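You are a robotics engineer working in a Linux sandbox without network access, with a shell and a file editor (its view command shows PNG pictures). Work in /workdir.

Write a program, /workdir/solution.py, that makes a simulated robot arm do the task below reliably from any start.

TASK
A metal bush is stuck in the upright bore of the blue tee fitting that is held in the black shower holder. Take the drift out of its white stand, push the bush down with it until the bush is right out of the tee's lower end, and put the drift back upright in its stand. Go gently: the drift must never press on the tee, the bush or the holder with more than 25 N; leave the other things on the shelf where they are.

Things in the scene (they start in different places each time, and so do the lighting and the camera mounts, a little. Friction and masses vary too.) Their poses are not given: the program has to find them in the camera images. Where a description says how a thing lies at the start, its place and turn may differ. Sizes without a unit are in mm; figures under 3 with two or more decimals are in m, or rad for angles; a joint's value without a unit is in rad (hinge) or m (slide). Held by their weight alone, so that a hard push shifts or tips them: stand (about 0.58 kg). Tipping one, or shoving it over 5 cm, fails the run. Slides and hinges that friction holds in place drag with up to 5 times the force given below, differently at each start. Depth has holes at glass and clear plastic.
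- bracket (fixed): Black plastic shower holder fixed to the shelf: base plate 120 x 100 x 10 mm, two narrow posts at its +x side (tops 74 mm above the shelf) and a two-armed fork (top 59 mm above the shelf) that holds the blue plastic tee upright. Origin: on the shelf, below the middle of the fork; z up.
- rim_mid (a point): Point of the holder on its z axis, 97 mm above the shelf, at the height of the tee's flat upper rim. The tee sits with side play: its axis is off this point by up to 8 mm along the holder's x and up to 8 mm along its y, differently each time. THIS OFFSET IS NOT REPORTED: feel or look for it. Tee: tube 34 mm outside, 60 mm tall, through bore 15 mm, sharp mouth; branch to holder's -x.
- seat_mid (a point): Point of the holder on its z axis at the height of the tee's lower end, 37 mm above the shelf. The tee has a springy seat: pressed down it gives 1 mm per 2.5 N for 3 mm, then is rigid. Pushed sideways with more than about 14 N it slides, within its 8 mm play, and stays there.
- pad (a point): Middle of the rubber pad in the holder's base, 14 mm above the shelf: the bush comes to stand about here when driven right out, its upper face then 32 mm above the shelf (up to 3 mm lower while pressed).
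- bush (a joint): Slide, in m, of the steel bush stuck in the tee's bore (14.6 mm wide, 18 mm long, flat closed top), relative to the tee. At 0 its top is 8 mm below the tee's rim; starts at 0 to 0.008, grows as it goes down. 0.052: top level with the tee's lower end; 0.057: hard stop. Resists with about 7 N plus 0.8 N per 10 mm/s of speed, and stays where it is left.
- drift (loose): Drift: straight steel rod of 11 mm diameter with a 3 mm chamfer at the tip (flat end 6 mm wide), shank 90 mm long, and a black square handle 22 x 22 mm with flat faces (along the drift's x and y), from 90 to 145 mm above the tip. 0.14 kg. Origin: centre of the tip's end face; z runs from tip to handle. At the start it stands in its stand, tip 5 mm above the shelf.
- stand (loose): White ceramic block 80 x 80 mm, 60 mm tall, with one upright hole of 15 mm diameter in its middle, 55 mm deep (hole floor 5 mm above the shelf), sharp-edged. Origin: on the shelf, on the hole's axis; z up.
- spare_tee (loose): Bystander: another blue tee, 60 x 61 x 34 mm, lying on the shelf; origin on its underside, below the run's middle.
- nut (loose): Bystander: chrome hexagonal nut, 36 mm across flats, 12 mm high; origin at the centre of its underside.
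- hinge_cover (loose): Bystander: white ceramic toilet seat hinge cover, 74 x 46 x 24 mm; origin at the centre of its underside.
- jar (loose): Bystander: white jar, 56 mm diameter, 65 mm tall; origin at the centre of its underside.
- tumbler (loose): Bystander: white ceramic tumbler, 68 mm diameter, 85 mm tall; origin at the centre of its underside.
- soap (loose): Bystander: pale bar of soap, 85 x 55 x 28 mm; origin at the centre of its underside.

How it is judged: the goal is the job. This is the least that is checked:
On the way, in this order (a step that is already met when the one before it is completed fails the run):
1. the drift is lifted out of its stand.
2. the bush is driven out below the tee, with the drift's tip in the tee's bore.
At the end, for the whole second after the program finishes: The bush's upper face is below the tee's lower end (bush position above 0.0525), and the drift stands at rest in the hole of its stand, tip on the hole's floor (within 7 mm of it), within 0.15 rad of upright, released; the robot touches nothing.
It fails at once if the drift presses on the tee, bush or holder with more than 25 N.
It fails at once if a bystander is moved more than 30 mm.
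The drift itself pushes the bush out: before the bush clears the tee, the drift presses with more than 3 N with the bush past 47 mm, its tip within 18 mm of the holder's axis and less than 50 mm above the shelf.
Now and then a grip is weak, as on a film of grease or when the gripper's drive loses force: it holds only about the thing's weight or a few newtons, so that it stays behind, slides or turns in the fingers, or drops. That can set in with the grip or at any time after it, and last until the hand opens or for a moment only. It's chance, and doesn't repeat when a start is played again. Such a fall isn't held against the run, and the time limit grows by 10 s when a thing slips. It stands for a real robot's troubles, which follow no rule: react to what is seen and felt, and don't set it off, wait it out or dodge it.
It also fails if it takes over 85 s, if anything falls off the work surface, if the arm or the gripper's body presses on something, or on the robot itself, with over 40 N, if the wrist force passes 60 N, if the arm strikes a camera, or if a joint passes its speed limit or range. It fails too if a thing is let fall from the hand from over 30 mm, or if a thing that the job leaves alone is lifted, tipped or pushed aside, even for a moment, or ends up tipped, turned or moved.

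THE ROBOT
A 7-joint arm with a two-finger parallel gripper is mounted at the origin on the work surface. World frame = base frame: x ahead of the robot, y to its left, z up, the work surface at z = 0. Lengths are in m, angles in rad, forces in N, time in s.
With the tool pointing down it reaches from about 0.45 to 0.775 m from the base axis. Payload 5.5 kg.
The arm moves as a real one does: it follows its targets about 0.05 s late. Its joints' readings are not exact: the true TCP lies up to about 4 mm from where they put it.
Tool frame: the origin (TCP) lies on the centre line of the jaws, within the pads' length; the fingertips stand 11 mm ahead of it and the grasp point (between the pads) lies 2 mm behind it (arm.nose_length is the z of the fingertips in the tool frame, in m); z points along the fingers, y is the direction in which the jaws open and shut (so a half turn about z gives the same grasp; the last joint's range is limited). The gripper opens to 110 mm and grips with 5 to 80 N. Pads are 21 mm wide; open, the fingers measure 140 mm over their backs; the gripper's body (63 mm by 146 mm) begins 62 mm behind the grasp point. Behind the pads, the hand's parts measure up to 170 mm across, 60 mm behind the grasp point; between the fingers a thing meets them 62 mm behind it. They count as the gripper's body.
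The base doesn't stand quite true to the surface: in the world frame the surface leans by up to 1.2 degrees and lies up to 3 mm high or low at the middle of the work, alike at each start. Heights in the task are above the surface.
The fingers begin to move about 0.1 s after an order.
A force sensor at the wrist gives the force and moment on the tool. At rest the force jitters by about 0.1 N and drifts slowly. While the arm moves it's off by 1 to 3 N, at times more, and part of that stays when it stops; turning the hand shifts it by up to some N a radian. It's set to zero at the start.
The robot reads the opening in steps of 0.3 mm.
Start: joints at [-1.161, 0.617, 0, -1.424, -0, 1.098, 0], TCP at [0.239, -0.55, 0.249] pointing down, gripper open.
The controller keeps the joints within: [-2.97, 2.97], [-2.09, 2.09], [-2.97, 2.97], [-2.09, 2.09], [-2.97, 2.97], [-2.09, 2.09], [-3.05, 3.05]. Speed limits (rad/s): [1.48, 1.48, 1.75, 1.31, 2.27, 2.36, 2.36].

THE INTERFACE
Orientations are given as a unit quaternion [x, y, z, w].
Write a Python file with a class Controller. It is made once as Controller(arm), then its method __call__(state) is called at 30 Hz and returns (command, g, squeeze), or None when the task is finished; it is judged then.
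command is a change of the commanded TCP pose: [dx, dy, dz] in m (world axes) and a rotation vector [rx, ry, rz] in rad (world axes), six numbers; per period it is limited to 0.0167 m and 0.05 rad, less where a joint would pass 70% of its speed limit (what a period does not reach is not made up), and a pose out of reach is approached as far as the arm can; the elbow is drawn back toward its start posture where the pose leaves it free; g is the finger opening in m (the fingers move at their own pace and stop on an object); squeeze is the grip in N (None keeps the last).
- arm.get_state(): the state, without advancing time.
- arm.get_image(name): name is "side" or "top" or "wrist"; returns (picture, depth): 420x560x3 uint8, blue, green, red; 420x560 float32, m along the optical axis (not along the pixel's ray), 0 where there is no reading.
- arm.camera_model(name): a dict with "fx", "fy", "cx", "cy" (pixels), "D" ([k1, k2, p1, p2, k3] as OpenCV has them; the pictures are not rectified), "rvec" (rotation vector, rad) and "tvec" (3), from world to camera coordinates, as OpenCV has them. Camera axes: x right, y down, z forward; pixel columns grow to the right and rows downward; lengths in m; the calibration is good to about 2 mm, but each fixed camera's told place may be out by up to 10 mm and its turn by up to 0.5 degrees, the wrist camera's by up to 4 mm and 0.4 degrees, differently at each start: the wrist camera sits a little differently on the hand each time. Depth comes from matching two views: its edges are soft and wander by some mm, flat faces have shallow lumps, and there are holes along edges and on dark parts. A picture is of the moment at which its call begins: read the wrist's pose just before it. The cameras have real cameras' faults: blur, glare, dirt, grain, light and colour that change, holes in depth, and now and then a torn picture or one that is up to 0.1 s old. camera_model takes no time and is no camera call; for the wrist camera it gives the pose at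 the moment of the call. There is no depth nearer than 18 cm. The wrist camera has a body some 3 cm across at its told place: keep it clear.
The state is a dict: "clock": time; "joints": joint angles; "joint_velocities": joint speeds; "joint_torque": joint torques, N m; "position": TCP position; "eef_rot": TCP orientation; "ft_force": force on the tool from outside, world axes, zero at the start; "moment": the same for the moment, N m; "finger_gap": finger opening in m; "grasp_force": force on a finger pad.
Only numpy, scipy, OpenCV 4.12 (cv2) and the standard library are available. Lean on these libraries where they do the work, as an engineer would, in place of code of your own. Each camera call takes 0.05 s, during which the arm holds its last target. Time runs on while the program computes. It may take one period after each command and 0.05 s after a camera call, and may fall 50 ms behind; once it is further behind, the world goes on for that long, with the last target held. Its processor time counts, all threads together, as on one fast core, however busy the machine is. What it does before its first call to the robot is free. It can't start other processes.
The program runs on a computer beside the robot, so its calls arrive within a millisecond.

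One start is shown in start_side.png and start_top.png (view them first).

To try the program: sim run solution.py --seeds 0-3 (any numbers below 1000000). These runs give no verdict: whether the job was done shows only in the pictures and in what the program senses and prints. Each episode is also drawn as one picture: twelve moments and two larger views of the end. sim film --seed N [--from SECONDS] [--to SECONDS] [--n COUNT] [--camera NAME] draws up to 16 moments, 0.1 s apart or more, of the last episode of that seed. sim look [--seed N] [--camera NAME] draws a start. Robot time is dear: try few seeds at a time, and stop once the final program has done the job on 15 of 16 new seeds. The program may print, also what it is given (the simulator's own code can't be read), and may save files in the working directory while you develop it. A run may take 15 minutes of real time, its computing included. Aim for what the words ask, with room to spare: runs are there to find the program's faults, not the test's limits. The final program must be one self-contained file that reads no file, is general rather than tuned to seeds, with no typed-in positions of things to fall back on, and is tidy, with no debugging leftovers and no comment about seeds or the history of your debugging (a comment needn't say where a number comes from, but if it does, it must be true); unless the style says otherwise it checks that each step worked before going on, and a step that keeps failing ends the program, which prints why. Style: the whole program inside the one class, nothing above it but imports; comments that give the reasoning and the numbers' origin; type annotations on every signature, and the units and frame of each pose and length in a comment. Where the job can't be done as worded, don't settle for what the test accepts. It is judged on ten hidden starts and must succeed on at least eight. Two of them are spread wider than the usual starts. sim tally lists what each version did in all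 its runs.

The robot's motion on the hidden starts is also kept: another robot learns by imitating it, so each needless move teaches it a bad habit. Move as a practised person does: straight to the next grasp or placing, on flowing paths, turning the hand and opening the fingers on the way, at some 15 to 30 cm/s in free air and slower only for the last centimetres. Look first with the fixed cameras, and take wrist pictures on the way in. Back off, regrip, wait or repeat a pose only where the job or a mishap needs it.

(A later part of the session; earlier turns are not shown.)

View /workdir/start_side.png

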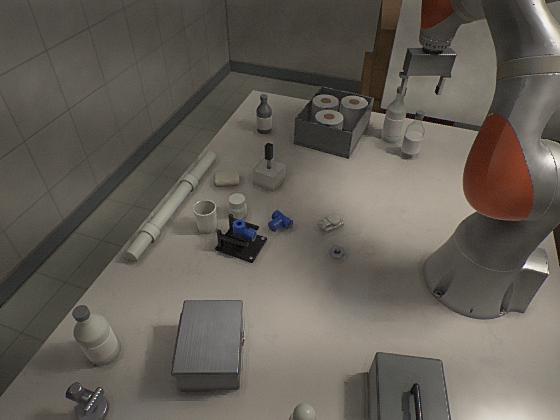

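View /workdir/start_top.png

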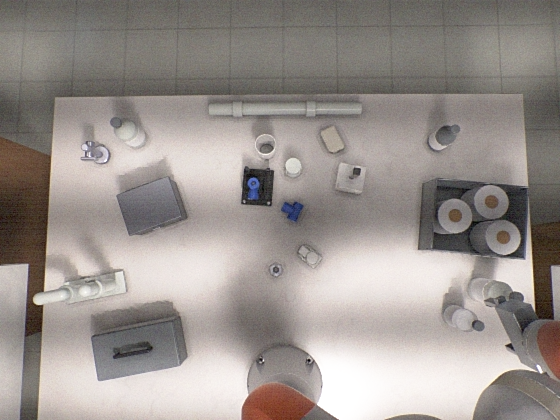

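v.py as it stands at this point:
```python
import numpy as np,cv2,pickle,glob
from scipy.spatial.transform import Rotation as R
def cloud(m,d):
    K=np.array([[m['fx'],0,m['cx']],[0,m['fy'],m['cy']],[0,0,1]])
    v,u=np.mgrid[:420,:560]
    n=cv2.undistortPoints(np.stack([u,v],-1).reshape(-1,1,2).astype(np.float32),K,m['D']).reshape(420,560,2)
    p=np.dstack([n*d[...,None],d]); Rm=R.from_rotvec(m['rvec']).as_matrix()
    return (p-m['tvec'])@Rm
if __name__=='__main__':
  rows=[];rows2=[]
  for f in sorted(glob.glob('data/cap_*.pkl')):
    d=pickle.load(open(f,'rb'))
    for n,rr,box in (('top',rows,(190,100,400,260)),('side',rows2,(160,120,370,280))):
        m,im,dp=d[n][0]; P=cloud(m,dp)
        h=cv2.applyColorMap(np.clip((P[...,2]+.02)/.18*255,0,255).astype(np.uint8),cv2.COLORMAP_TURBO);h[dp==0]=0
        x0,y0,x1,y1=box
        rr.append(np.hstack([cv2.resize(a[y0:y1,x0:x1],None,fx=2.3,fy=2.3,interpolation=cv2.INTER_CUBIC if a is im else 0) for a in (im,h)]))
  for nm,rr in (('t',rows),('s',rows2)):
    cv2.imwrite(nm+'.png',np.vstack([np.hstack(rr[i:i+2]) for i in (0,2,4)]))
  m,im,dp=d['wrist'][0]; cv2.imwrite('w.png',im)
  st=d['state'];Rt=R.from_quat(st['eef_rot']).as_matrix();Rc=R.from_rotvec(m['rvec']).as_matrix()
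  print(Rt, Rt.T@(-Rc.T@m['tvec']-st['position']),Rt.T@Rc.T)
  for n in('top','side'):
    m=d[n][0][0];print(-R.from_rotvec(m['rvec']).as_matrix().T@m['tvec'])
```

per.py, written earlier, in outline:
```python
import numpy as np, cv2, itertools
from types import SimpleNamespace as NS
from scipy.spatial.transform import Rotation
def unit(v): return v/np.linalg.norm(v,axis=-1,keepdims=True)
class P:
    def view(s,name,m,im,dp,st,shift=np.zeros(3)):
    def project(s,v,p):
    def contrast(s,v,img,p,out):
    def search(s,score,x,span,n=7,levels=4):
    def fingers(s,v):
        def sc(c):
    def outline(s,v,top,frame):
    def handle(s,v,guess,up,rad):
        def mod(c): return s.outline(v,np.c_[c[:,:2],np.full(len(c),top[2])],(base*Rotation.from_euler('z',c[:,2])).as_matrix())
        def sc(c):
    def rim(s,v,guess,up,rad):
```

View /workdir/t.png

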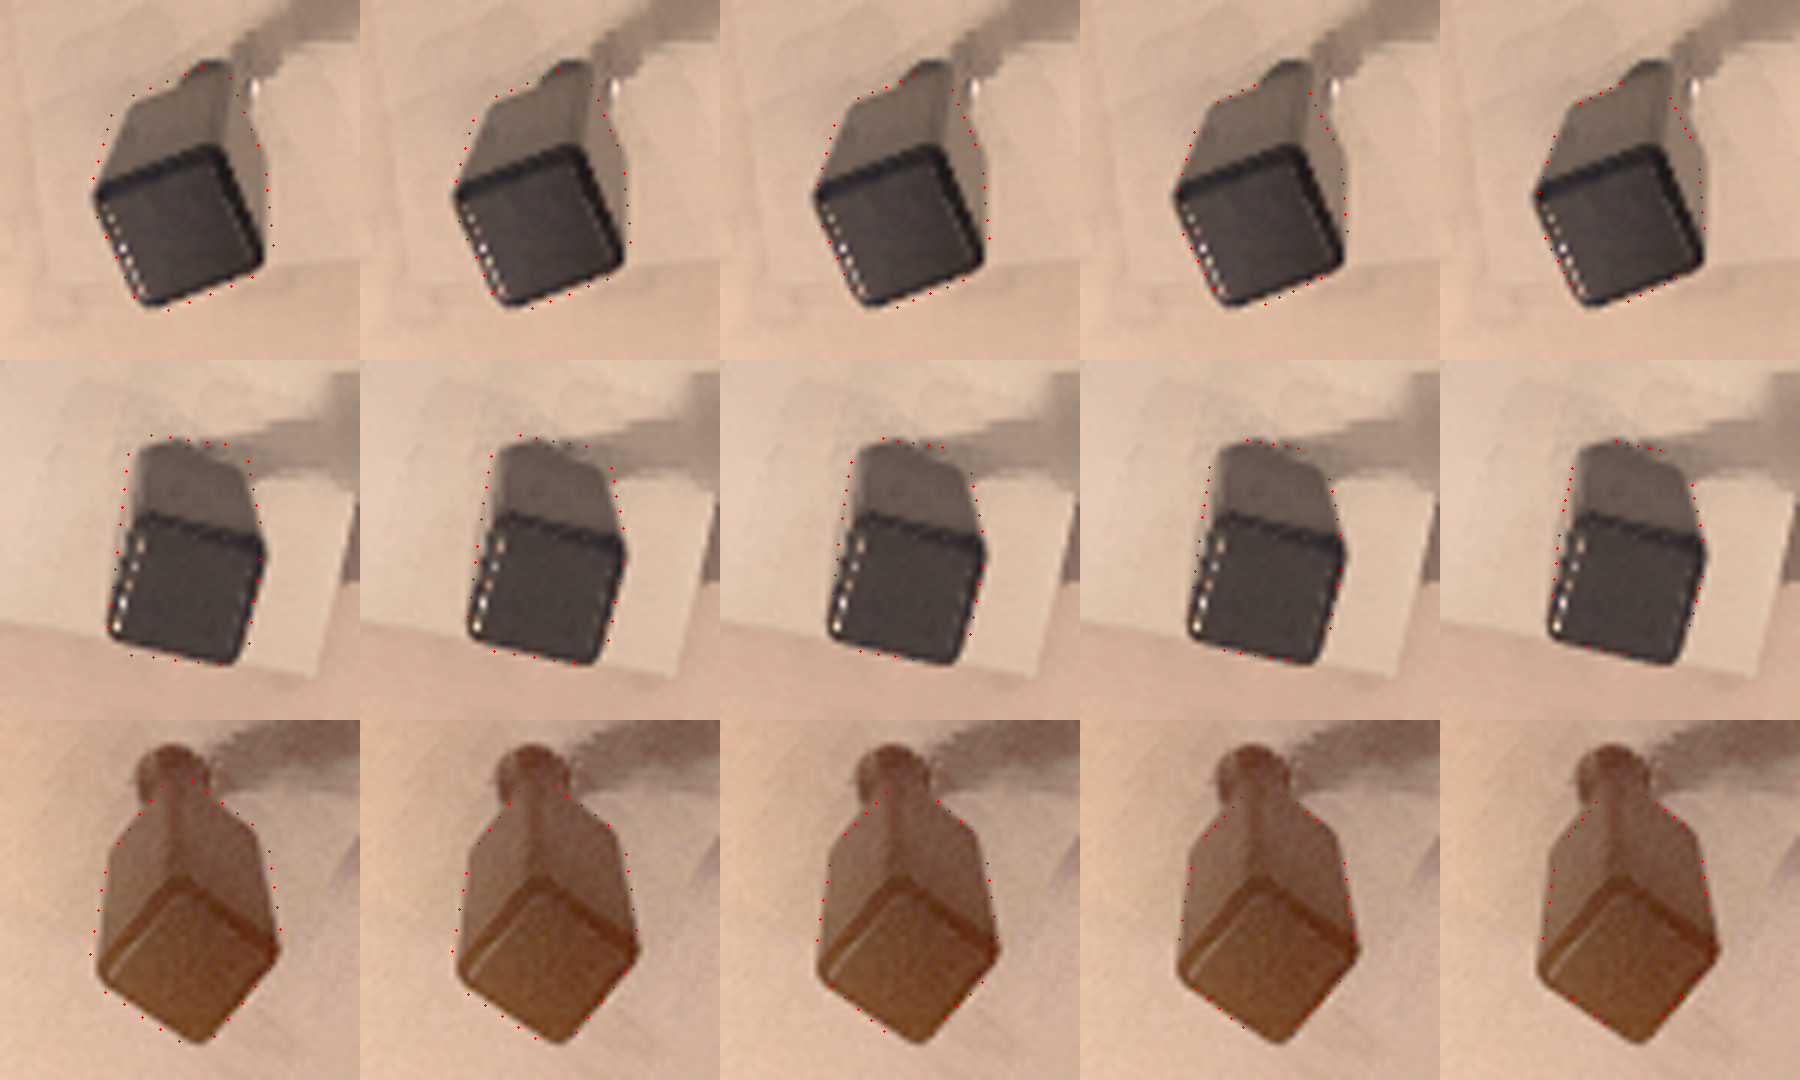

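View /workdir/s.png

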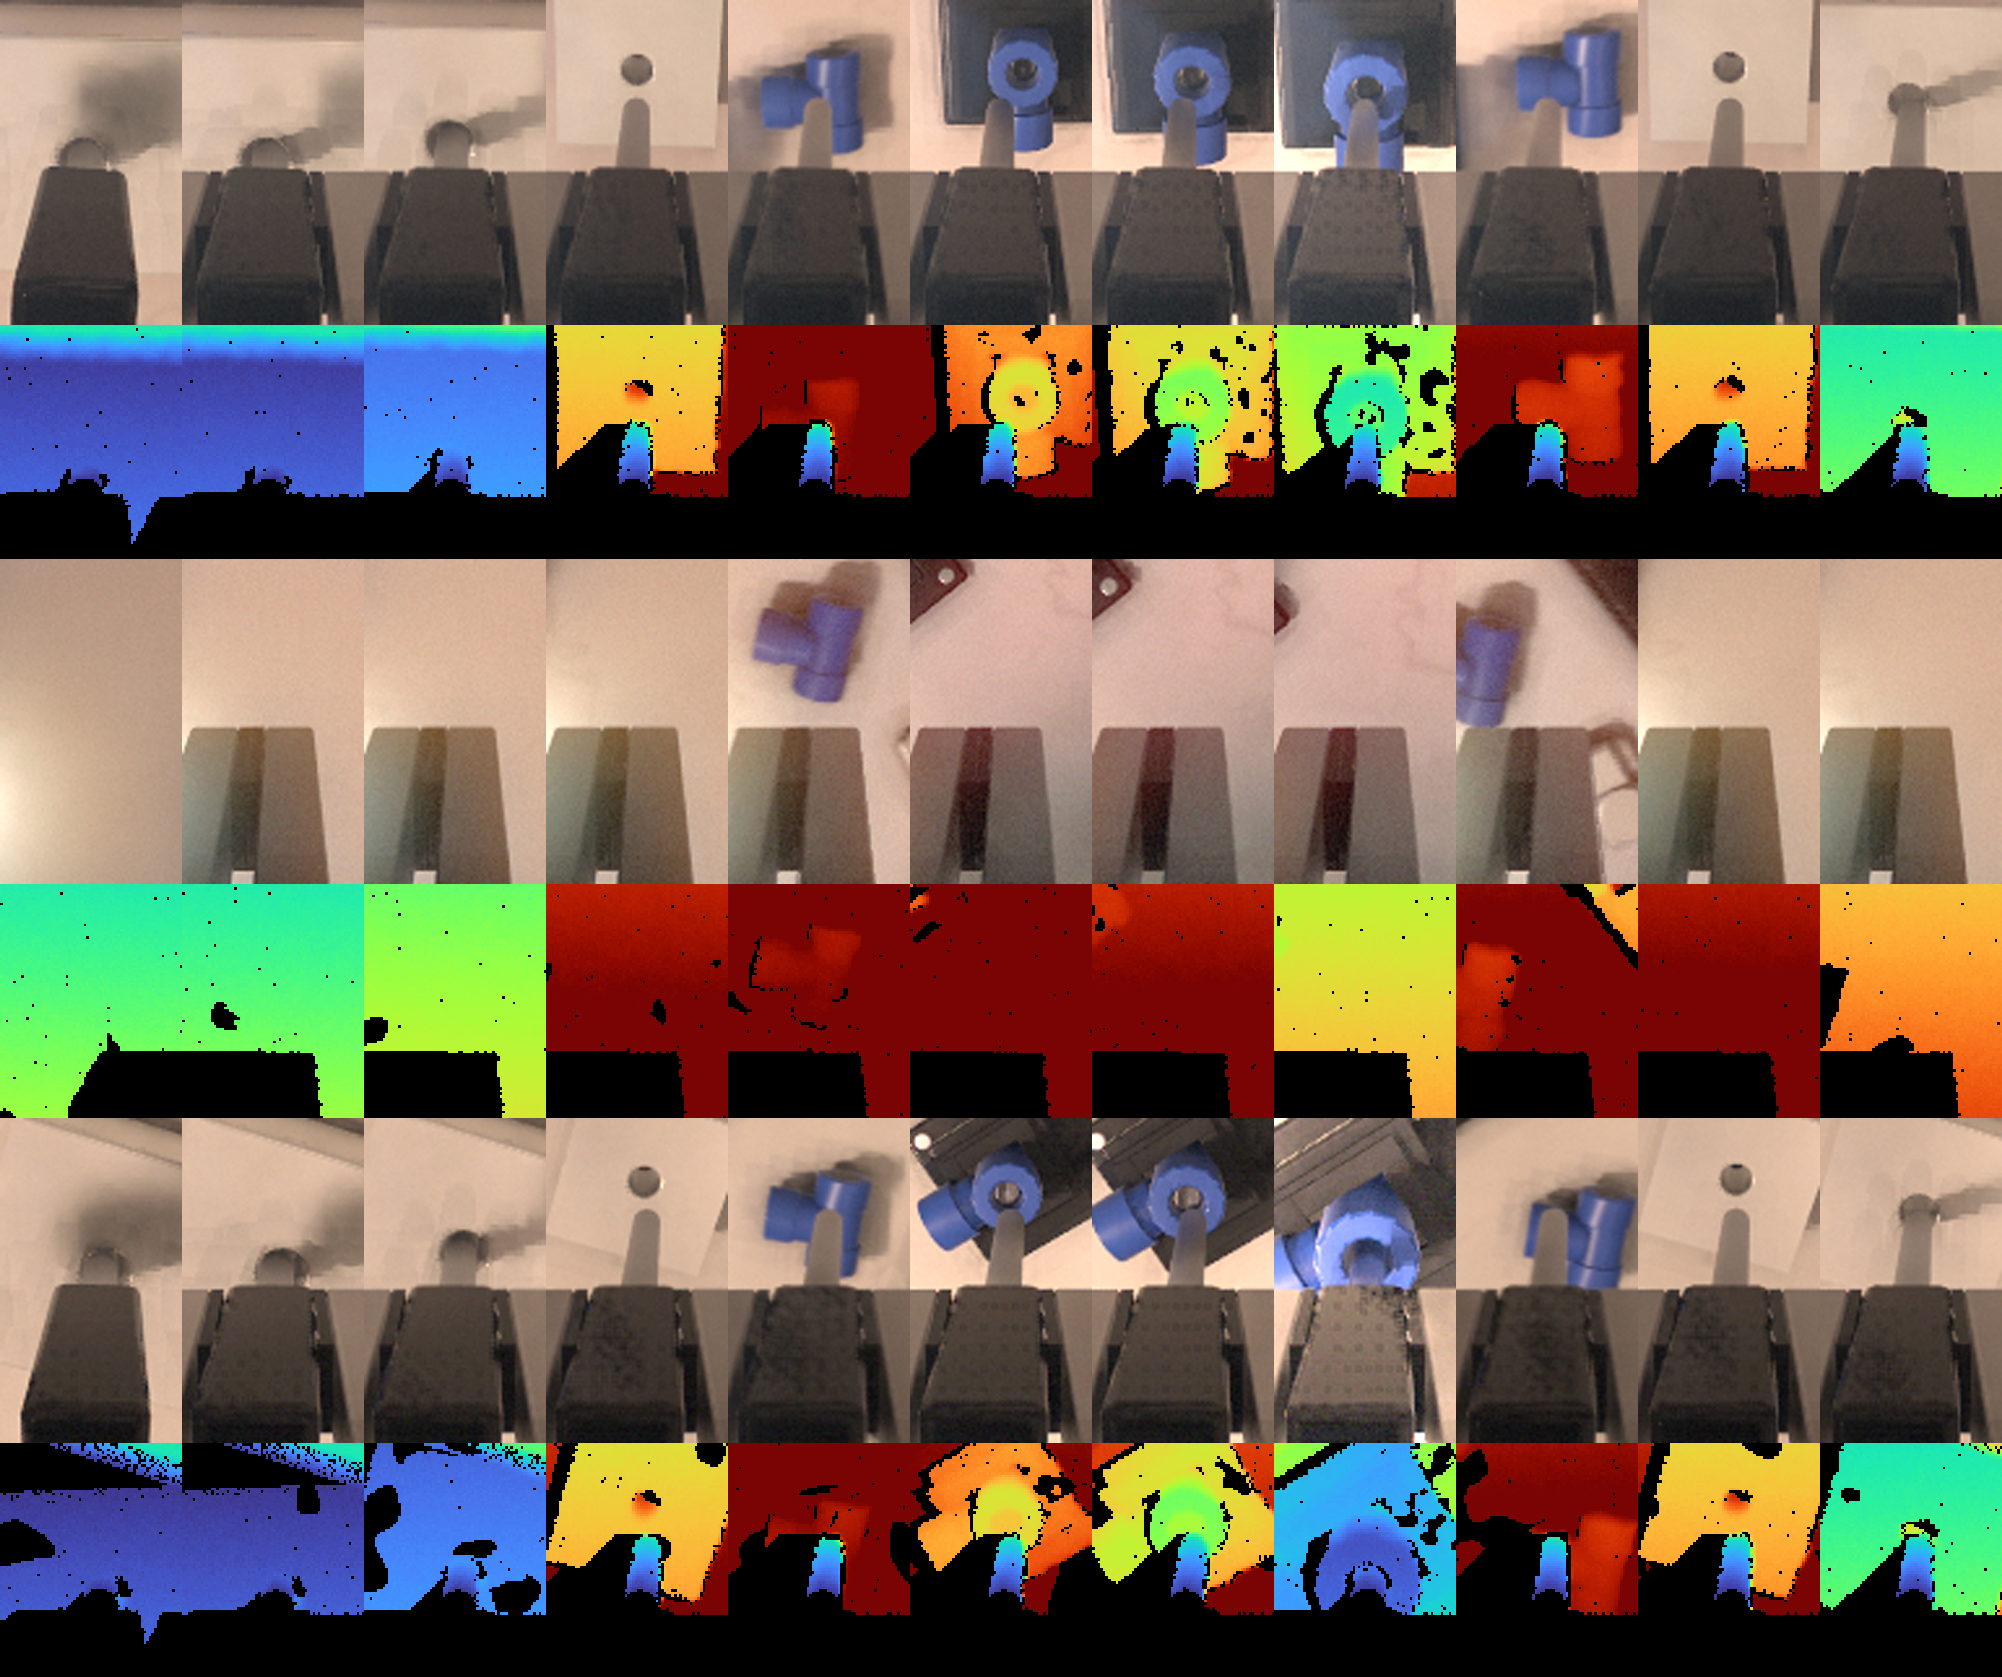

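```bash
cd /workdir; cat > t7.py <<'E'
from v import *
from per import *
np.set_printoptions(suppress=True,linewidth=200)
s=P();s.RR=.004
for k,f in enumerate(sorted(glob.glob('data/pro_*.pkl'))):
    if k==1:continue
    log,pics,info=pickle.load(open(f,'rb'));print(f)
    for tag,st,m,im,dp in pics[6:]:
        v=s.view('wrist',m,im,dp,st,info['shift']);T=(v.pts-v.tcp)@v.hand.as_matrix()
        q=T[v.ok&(abs(T[...,1])<.012)&(abs(T[...,0])<.02)&(T[...,2]<.115)&(T[...,2]>.03)]*1e3
        o=[]
        for z in(50,65,80,90):
            w=q[(q[:,2]>z)&(q[:,2]<z+12)]
            if len(w)>5:
                y=np.mean(w[:,1]);o.append((round(float(np.median(w[abs(w[:,1]-y)<2.5,0])+5.3),1),round(float(y),1)))
        ex=''
        if tag in('t','app','out'):
            r=s.rim(v,info['B'],info['up'],.03);ex=(v.hand.inv().apply(np.r_[r[1],r[0][2]]-v.tcp)*1e3).round(1)
        print(tag,st['position'].round(3),o,len(q),len(q) and np.percentile(q[:,2],[90,97]).round(0),ex)
    if k==0:
      for tag,st,p in log:
        if 11.1<st['clock']<11.9:print(round(st['clock'],2),'depth %.1f'%((info['B'][2]+.106-st['position'][2])*1e3),v.hand.inv().apply(st['ft_force']).round(1),v.hand.inv().apply(st['moment']).round(2))
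    else:
      for tag,st,p in log:
        if 11.1<st['clock']<11.9:print(round(st['clock'],2),'depth %.1f'%((info['B'][2]+.106-st['position'][2])*1e3),v.hand.inv().apply(st['ft_force']).round(1),v.hand.inv().apply(st['moment']).round(2))
E
python3 t7.py
```

View /workdir/pics/film_12_0.png

```text
data/pro_1799214960401690908.pkl
closed [ 0.586 -0.186  0.106] [(-6.0, -0.2)] 828 [51. 52.] 
lift [ 0.586 -0.186  0.122] [(3.1, -0.2), (-5.2, -0.9)] 850 [68. 68.] 
lift [ 0.586 -0.187  0.168] [(3.4, 0.1), (4.1, 0.2), (4.5, -0.5), (4.8, -1.5)] 757 [113. 114.] 
lift [ 0.586 -0.188  0.218] [(3.2, 0.1), (3.7, -0.1), (4.9, 0.7), (5.5, -0.5)] 221 [91. 99.] 
lift [ 0.587 -0.189  0.246] [(3.1, 0.1), (3.9, -0.2), (4.8, 0.7), (5.7, -0.5)] 221 [ 91. 101.] 
carry [ 0.592 -0.154  0.247] [(3.0, 0.1), (3.9, 0.2), (4.4, 0.5), (4.8, -0.3)] 222 [89. 96.] 
carry [ 0.598 -0.056  0.248] [(3.0, -0.0), (3.9, -0.0), (4.9, -0.2), (5.3, -0.6)] 223 [ 91. 102.] 
carry [0.586 0.051 0.249] [(3.1, 0.3), (4.0, -0.1), (5.2, 0.2), (5.6, 0.3)] 222 [ 91. 100.] 
carry [0.573 0.106 0.25 ] [(3.2, 0.3), (3.9, -0.6), (4.9, 0.2), (5.2, 0.2)] 226 [ 91. 101.] 
t [0.572 0.106 0.25 ] [(3.2, -0.2), (3.8, 0.1), (4.6, 0.5), (5.2, -0.2)] 228 [ 91. 100.] [  5.1  -9.1 152.8]
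app [0.571 0.105 0.242] [(2.9, 0.4), (3.7, 0.3), (4.5, 0.3), (5.2, -0.1)] 224 [ 91. 100.] [  4.2  -7.5 145.1]
app [0.566 0.103 0.223] [(3.1, 0.2), (3.9, 0.1), (4.9, 0.3), (5.4, -0.2)] 231 [ 94. 103.] [  1.4  -3.3 126. ]
app [0.563 0.101 0.209] [(3.2, -0.3), (4.0, 0.2), (4.6, -0.0), (5.4, -1.1)] 562 [113. 114.] [ -0.5   0.1 112.1]
push [0.564 0.102 0.199] [(3.4, -0.1), (3.7, -0.5), (5.1, -0.2), (5.9, -0.3)] 676 [109. 113.] 
push2 [0.564 0.102 0.198] [(3.7, -0.5), (4.3, -0.1), (5.5, -0.6), (6.3, -1.6)] 671 [108. 113.] 
out [0.564 0.101 0.233] [(2.8, -0.5), (3.9, -0.3), (4.7, -0.6), (5.3, -0.9)] 228 [88. 97.] [ -0.1  -0.  135.9]
back [0.574 0.066 0.233] [(3.3, -0.3), (4.0, -1.5), (4.5, -0.5), (5.0, 0.1)] 229 [89. 97.] 
back [ 0.591 -0.032  0.235] [(2.9, -0.1), (3.9, -0.4), (5.1, -1.0), (5.7, -0.9)] 237 [ 94. 103.] 
back [ 0.592 -0.136  0.236] [(3.0, -0.4), (3.6, -0.4), (4.7, -0.7), (5.3, -0.9)] 233 [91. 98.] 
back [ 0.586 -0.188  0.236] [(3.0, -0.2), (3.6, 0.1), (4.3, -0.7), (5.2, -1.0)] 221 [ 90. 101.] 
app2 [ 0.586 -0.188  0.222] [(2.7, -0.2), (3.8, -0.3), (5.0, -0.8), (5.3, -0.9)] 230 [91. 99.] 
app2 [ 0.586 -0.188  0.189] [(3.1, -0.2), (3.9, -0.6), (4.7, -1.2), (5.2, -1.1)] 243 [90. 97.] 
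app2 [ 0.586 -0.187  0.167] [(3.4, -0.3), (4.3, -0.8), (5.1, -1.0), (5.4, -1.6)] 766 [112. 112.] 
end [ 0.586 -0.188  0.185] [(-9.1, 1.4), (-7.8, 2.7), (-7.1, -0.5), (-5.2, 1.3)] 502 [80. 95.] 
11.12 depth -2.1 [0.5 0.  1.4] [ 0.05 -0.02  0.  ]
11.15 depth -1.4 [0.2 0.2 1.8] [ 0.04 -0.01  0.  ]
11.18 depth -0.8 [-0.2  0.1  1.5] [ 0.03 -0.02  0.  ]
11.22 depth -0.1 [0.1 0.2 1.2] [ 0.04 -0.03  0.01]
11.25 depth 0.6 [ 0.4 -0.1  0.5] [ 0.04  0.   -0.01]
11.28 depth 1.3 [ 0.6  0.1 -1.4] [ 0.06 -0.   -0.01]
11.32 depth 1.9 [ 0.3 -0.3 -2.6] [0.07 0.02 0.01]
11.35 depth 2.5 [ 0.2 -0.5 -3.6] [0.1  0.03 0.01]
11.38 depth 3.1 [-0.1 -0.8 -4.9] [0.12 0.06 0.  ]
11.42 depth 3.7 [ -0.   -0.4 -16.1] [ 0.16  0.12 -0.01]
11.45 depth 4.1 [  0.3  -1.1 -23.9] [ 0.28  0.21 -0.01]
11.53 depth 4.7 [  1.3  -1.  -30.7] [ 0.24  0.58 -0.  ]
11.62 depth 5.1 [  2.4  -0.5 -37.9] [ 0.17  0.92 -0.01]
11.65 depth 5.1 [  2.4  -0.8 -35.5] [0.16 0.9  0.  ]
11.68 depth 5.0 [  2.2  -0.7 -31. ] [ 0.12  0.83 -0.01]
11.72 depth 4.8 [  1.8   0.  -25.3] [0.03 0.74 0.01]
11.75 depth 4.4 [  1.4   0.5 -18.1] [-0.08  0.61 -0.  ]
11.78 depth 4.1 [  1.    0.8 -10.4] [-0.21  0.44  0.01]
11.82 depth 3.6 [ 0.2  0.7 -4.1] [-0.19  0.15 -0.01]
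11.85 depth 2.9 [-0.8  0.3 -3.1] [-0.1  -0.08  0.01]
11.88 depth 2.0 [-0.9  0.2 -1.1] [-0.12 -0.16 -0.  ]
data/pro_1799214967516563995.pkl
closed [ 0.59  -0.095  0.107] [(-6.7, -0.1)] 772 [52. 53.] 
lift [ 0.59  -0.095  0.123] [(1.9, -2.2), (-6.4, 0.7)] 736 [68. 70.] 
lift [ 0.59  -0.096  0.169] [(1.5, -2.2), (2.3, -2.7), (2.6, -2.8), (3.2, -3.7)] 648 [113. 114.] 
lift [ 0.591 -0.096  0.219] [(1.6, -2.3), (2.2, -2.7), (2.9, -3.5), (3.2, -3.5)] 233 [92. 97.] 
lift [ 0.591 -0.097  0.247] [(1.4, -1.8), (2.5, -2.7), (3.3, -3.3), (3.3, -3.6)] 225 [ 94. 101.] 
carry [ 0.606 -0.065  0.247] [(1.9, -1.8), (2.5, -2.2), (2.9, -2.4), (3.1, -3.1)] 229 [ 95. 109.] 
carry [0.635 0.022 0.248] [(2.0, -1.8), (2.5, -2.3), (3.3, -2.9), (3.8, -3.5)] 220 [92. 99.] 
carry [0.654 0.115 0.249] [(1.6, -1.9), (2.5, -2.9), (3.2, -2.9), (3.6, -3.2)] 221 [92. 98.] 
carry [0.659 0.162 0.25 ] [(1.7, -2.2), (2.4, -3.0), (3.3, -3.2), (3.8, -3.8)] 237 [ 94. 104.] 
t [0.659 0.163 0.25 ] [(1.7, -1.7), (2.6, -2.5), (3.3, -2.9), (3.4, -3.0)] 226 [ 93. 101.] [  7.7  -0.9 153.5]
app [0.658 0.162 0.242] [(1.6, -2.0), (2.5, -2.8), (3.4, -2.9), (3.3, -2.8)] 230 [ 93. 100.] [  6.4  -0.6 145.8]
app [0.654 0.161 0.222] [(1.9, -1.7), (2.4, -3.0), (2.8, -2.9), (3.1, -3.3)] 243 [ 96. 110.] [  2.4  -0.3 126.1]
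app [0.652 0.161 0.209] [(1.7, -2.0), (2.4, -2.8), (3.5, -3.4), (3.4, -3.9)] 546 [113. 115.] [ -0.6   0.1 112. ]
push [0.651 0.162 0.148] [(-7.0, -0.2), (-11.4, -0.4), (-12.3, 1.6), (-10.5, -5.3)] 954 [82. 84.] 
push2 [0.651 0.162 0.135] [(-11.3, -0.7), (-11.7, 0.9)] 438 [70. 74.] 
out [0.652 0.16  0.232] [(1.5, -1.5), (1.9, -1.7), (2.5, -1.8), (3.0, -2.3)] 240 [ 94. 106.] [ -0.2  -0.1 136. ]
back [0.649 0.129 0.233] [(1.5, -1.4), (2.3, -2.4), (2.9, -1.6), (2.9, -2.0)] 231 [90. 98.] 
back [0.637 0.044 0.235] [(1.3, -1.5), (2.1, -2.0), (2.9, -1.8), (2.8, -2.1)] 217 [91. 99.] 
back [ 0.611 -0.049  0.236] [(2.0, -1.6), (2.3, -1.8), (2.6, -2.5), (3.1, -3.0)] 236 [91. 98.] 
back [ 0.591 -0.096  0.237] [(1.1, -1.1), (2.2, -1.9), (2.7, -1.9), (3.1, -2.8)] 237 [94. 99.] 
app2 [ 0.591 -0.097  0.223] [(1.4, -2.1), (2.1, -2.3), (2.7, -1.9), (3.0, -3.0)] 240 [ 94. 105.] 
app2 [ 0.591 -0.096  0.19 ] [(1.7, -1.4), (2.2, -2.3), (2.6, -1.8), (3.0, -2.1)] 231 [ 92. 101.] 
app2 [ 0.59  -0.096  0.168] [(1.5, -1.8), (2.1, -1.7), (3.0, -2.9), (3.6, -3.0)] 706 [112. 113.] 
end [ 0.591 -0.096  0.185] [(-8.0, -4.2), (-7.1, -3.9), (-6.8, -3.9), (-4.9, -2.9)] 270 [85. 98.] 
11.12 depth -2.1 [ 1.8 -0.6  1.9] [0.05 0.07 0.01]
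11.15 depth -1.4 [ 1.6 -0.2  2. ] [0.04 0.05 0.01]
11.18 depth -0.7 [ 1.5 -0.   2.2] [0.04 0.06 0.01]
11.22 depth -0.0 [1.7 0.2 2.5] [0.04 0.05 0.  ]
11.25 depth 0.6 [1.1 0.  1.4] [-0.01 -0.02  0.02]
11.28 depth 1.3 [1.1 0.1 1. ] [-0.06 -0.11  0.01]
11.32 depth 1.9 [0.8 0.1 0.5] [-0.13 -0.22  0.  ]
11.35 depth 2.6 [ 0.3  0.7 -0.1] [-0.2  -0.31  0.  ]
11.38 depth 3.2 [-0.1  0.8 -0.7] [-0.27 -0.4   0.01]
11.42 depth 3.9 [-0.5  0.8 -0.9] [-0.37 -0.5   0.01]
11.45 depth 4.5 [-0.9  1.5 -1.5] [-0.47 -0.58  0.01]
11.48 depth 5.2 [-1.1  1.5  2.6] [-0.44 -0.61  0.  ]
11.52 depth 5.9 [-1.3  1.3  2.1] [-0.41 -0.74 -0.  ]
11.55 depth 6.6 [-1.6  1.6  1. ] [-0.44 -0.75  0.01]
11.58 depth 7.3 [-1.5  1.6  1.2] [-0.45 -0.74  0.01]
11.62 depth 7.9 [-1.2  1.4  0.9] [-0.46 -0.76  0.  ]
11.65 depth 8.6 [-1.7  1.5  0.4] [-0.45 -0.75 -0.  ]
11.68 depth 9.3 [-1.5  1.1  0.2] [-0.44 -0.77 -0.01]
11.72 depth 10.0 [-1.5  1.2 -1. ] [-0.45 -0.74  0.01]
11.75 depth 10.6 [-1.1 -0.1 -2.4] [-0.08 -0.64  0.02]
11.78 depth 11.2 [-1.4 -0.  -3.7] [-0.13 -0.63  0.01]
11.82 depth 11.8 [-0.9  0.3 -5. ] [-0.16 -0.6  -0.  ]
11.85 depth 12.4 [-0.7  0.3 -9.8] [-0.16 -0.55  0.01]
11.88 depth 13.0 [-0.6  0.3 -9.5] [-0.17 -0.5  -0.  ]
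```

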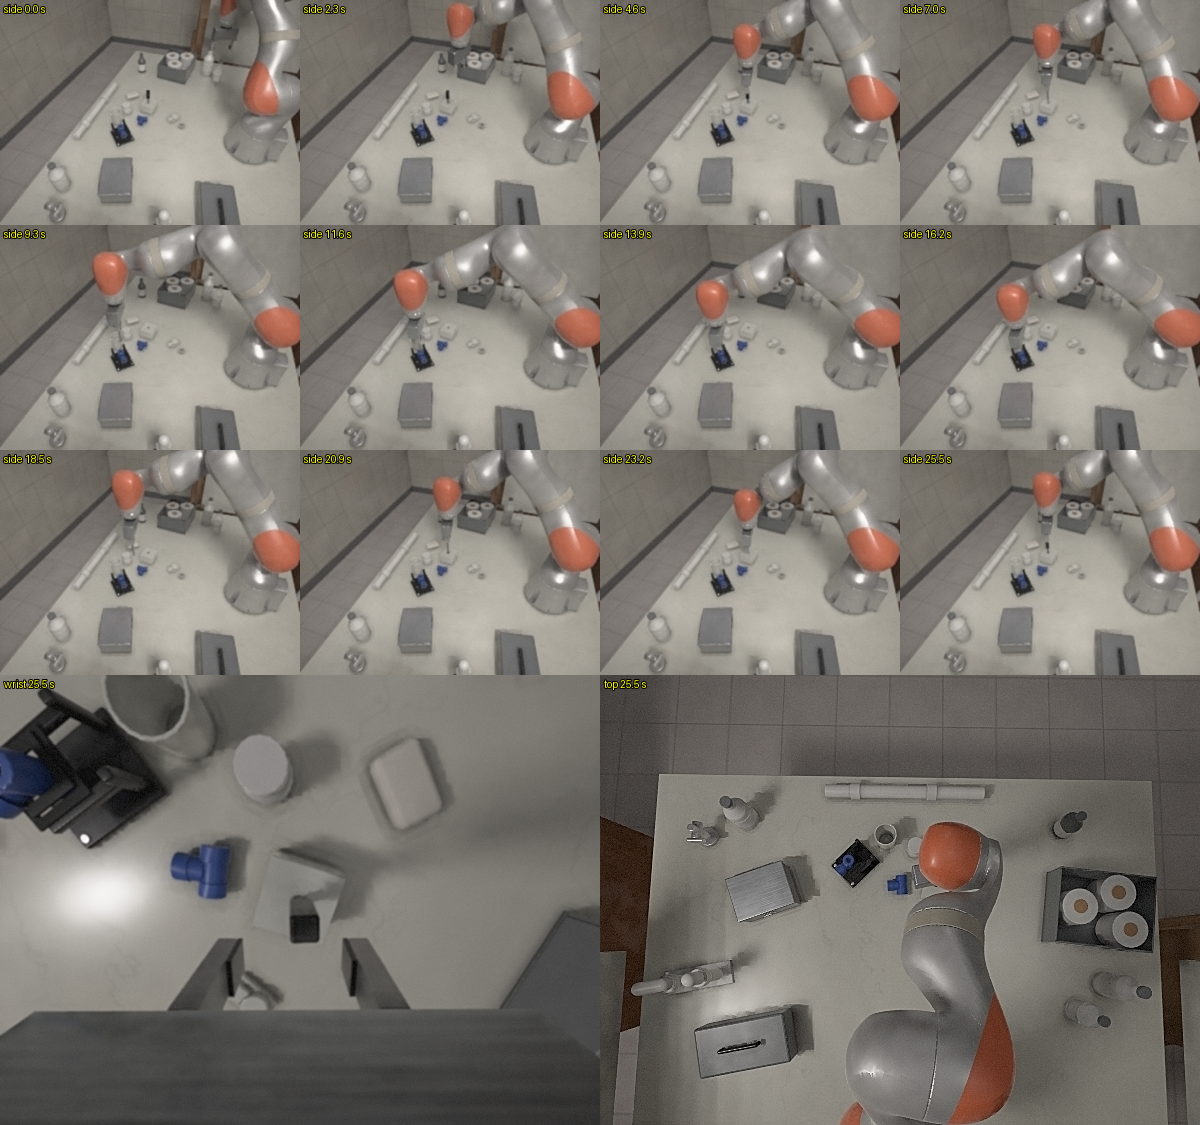

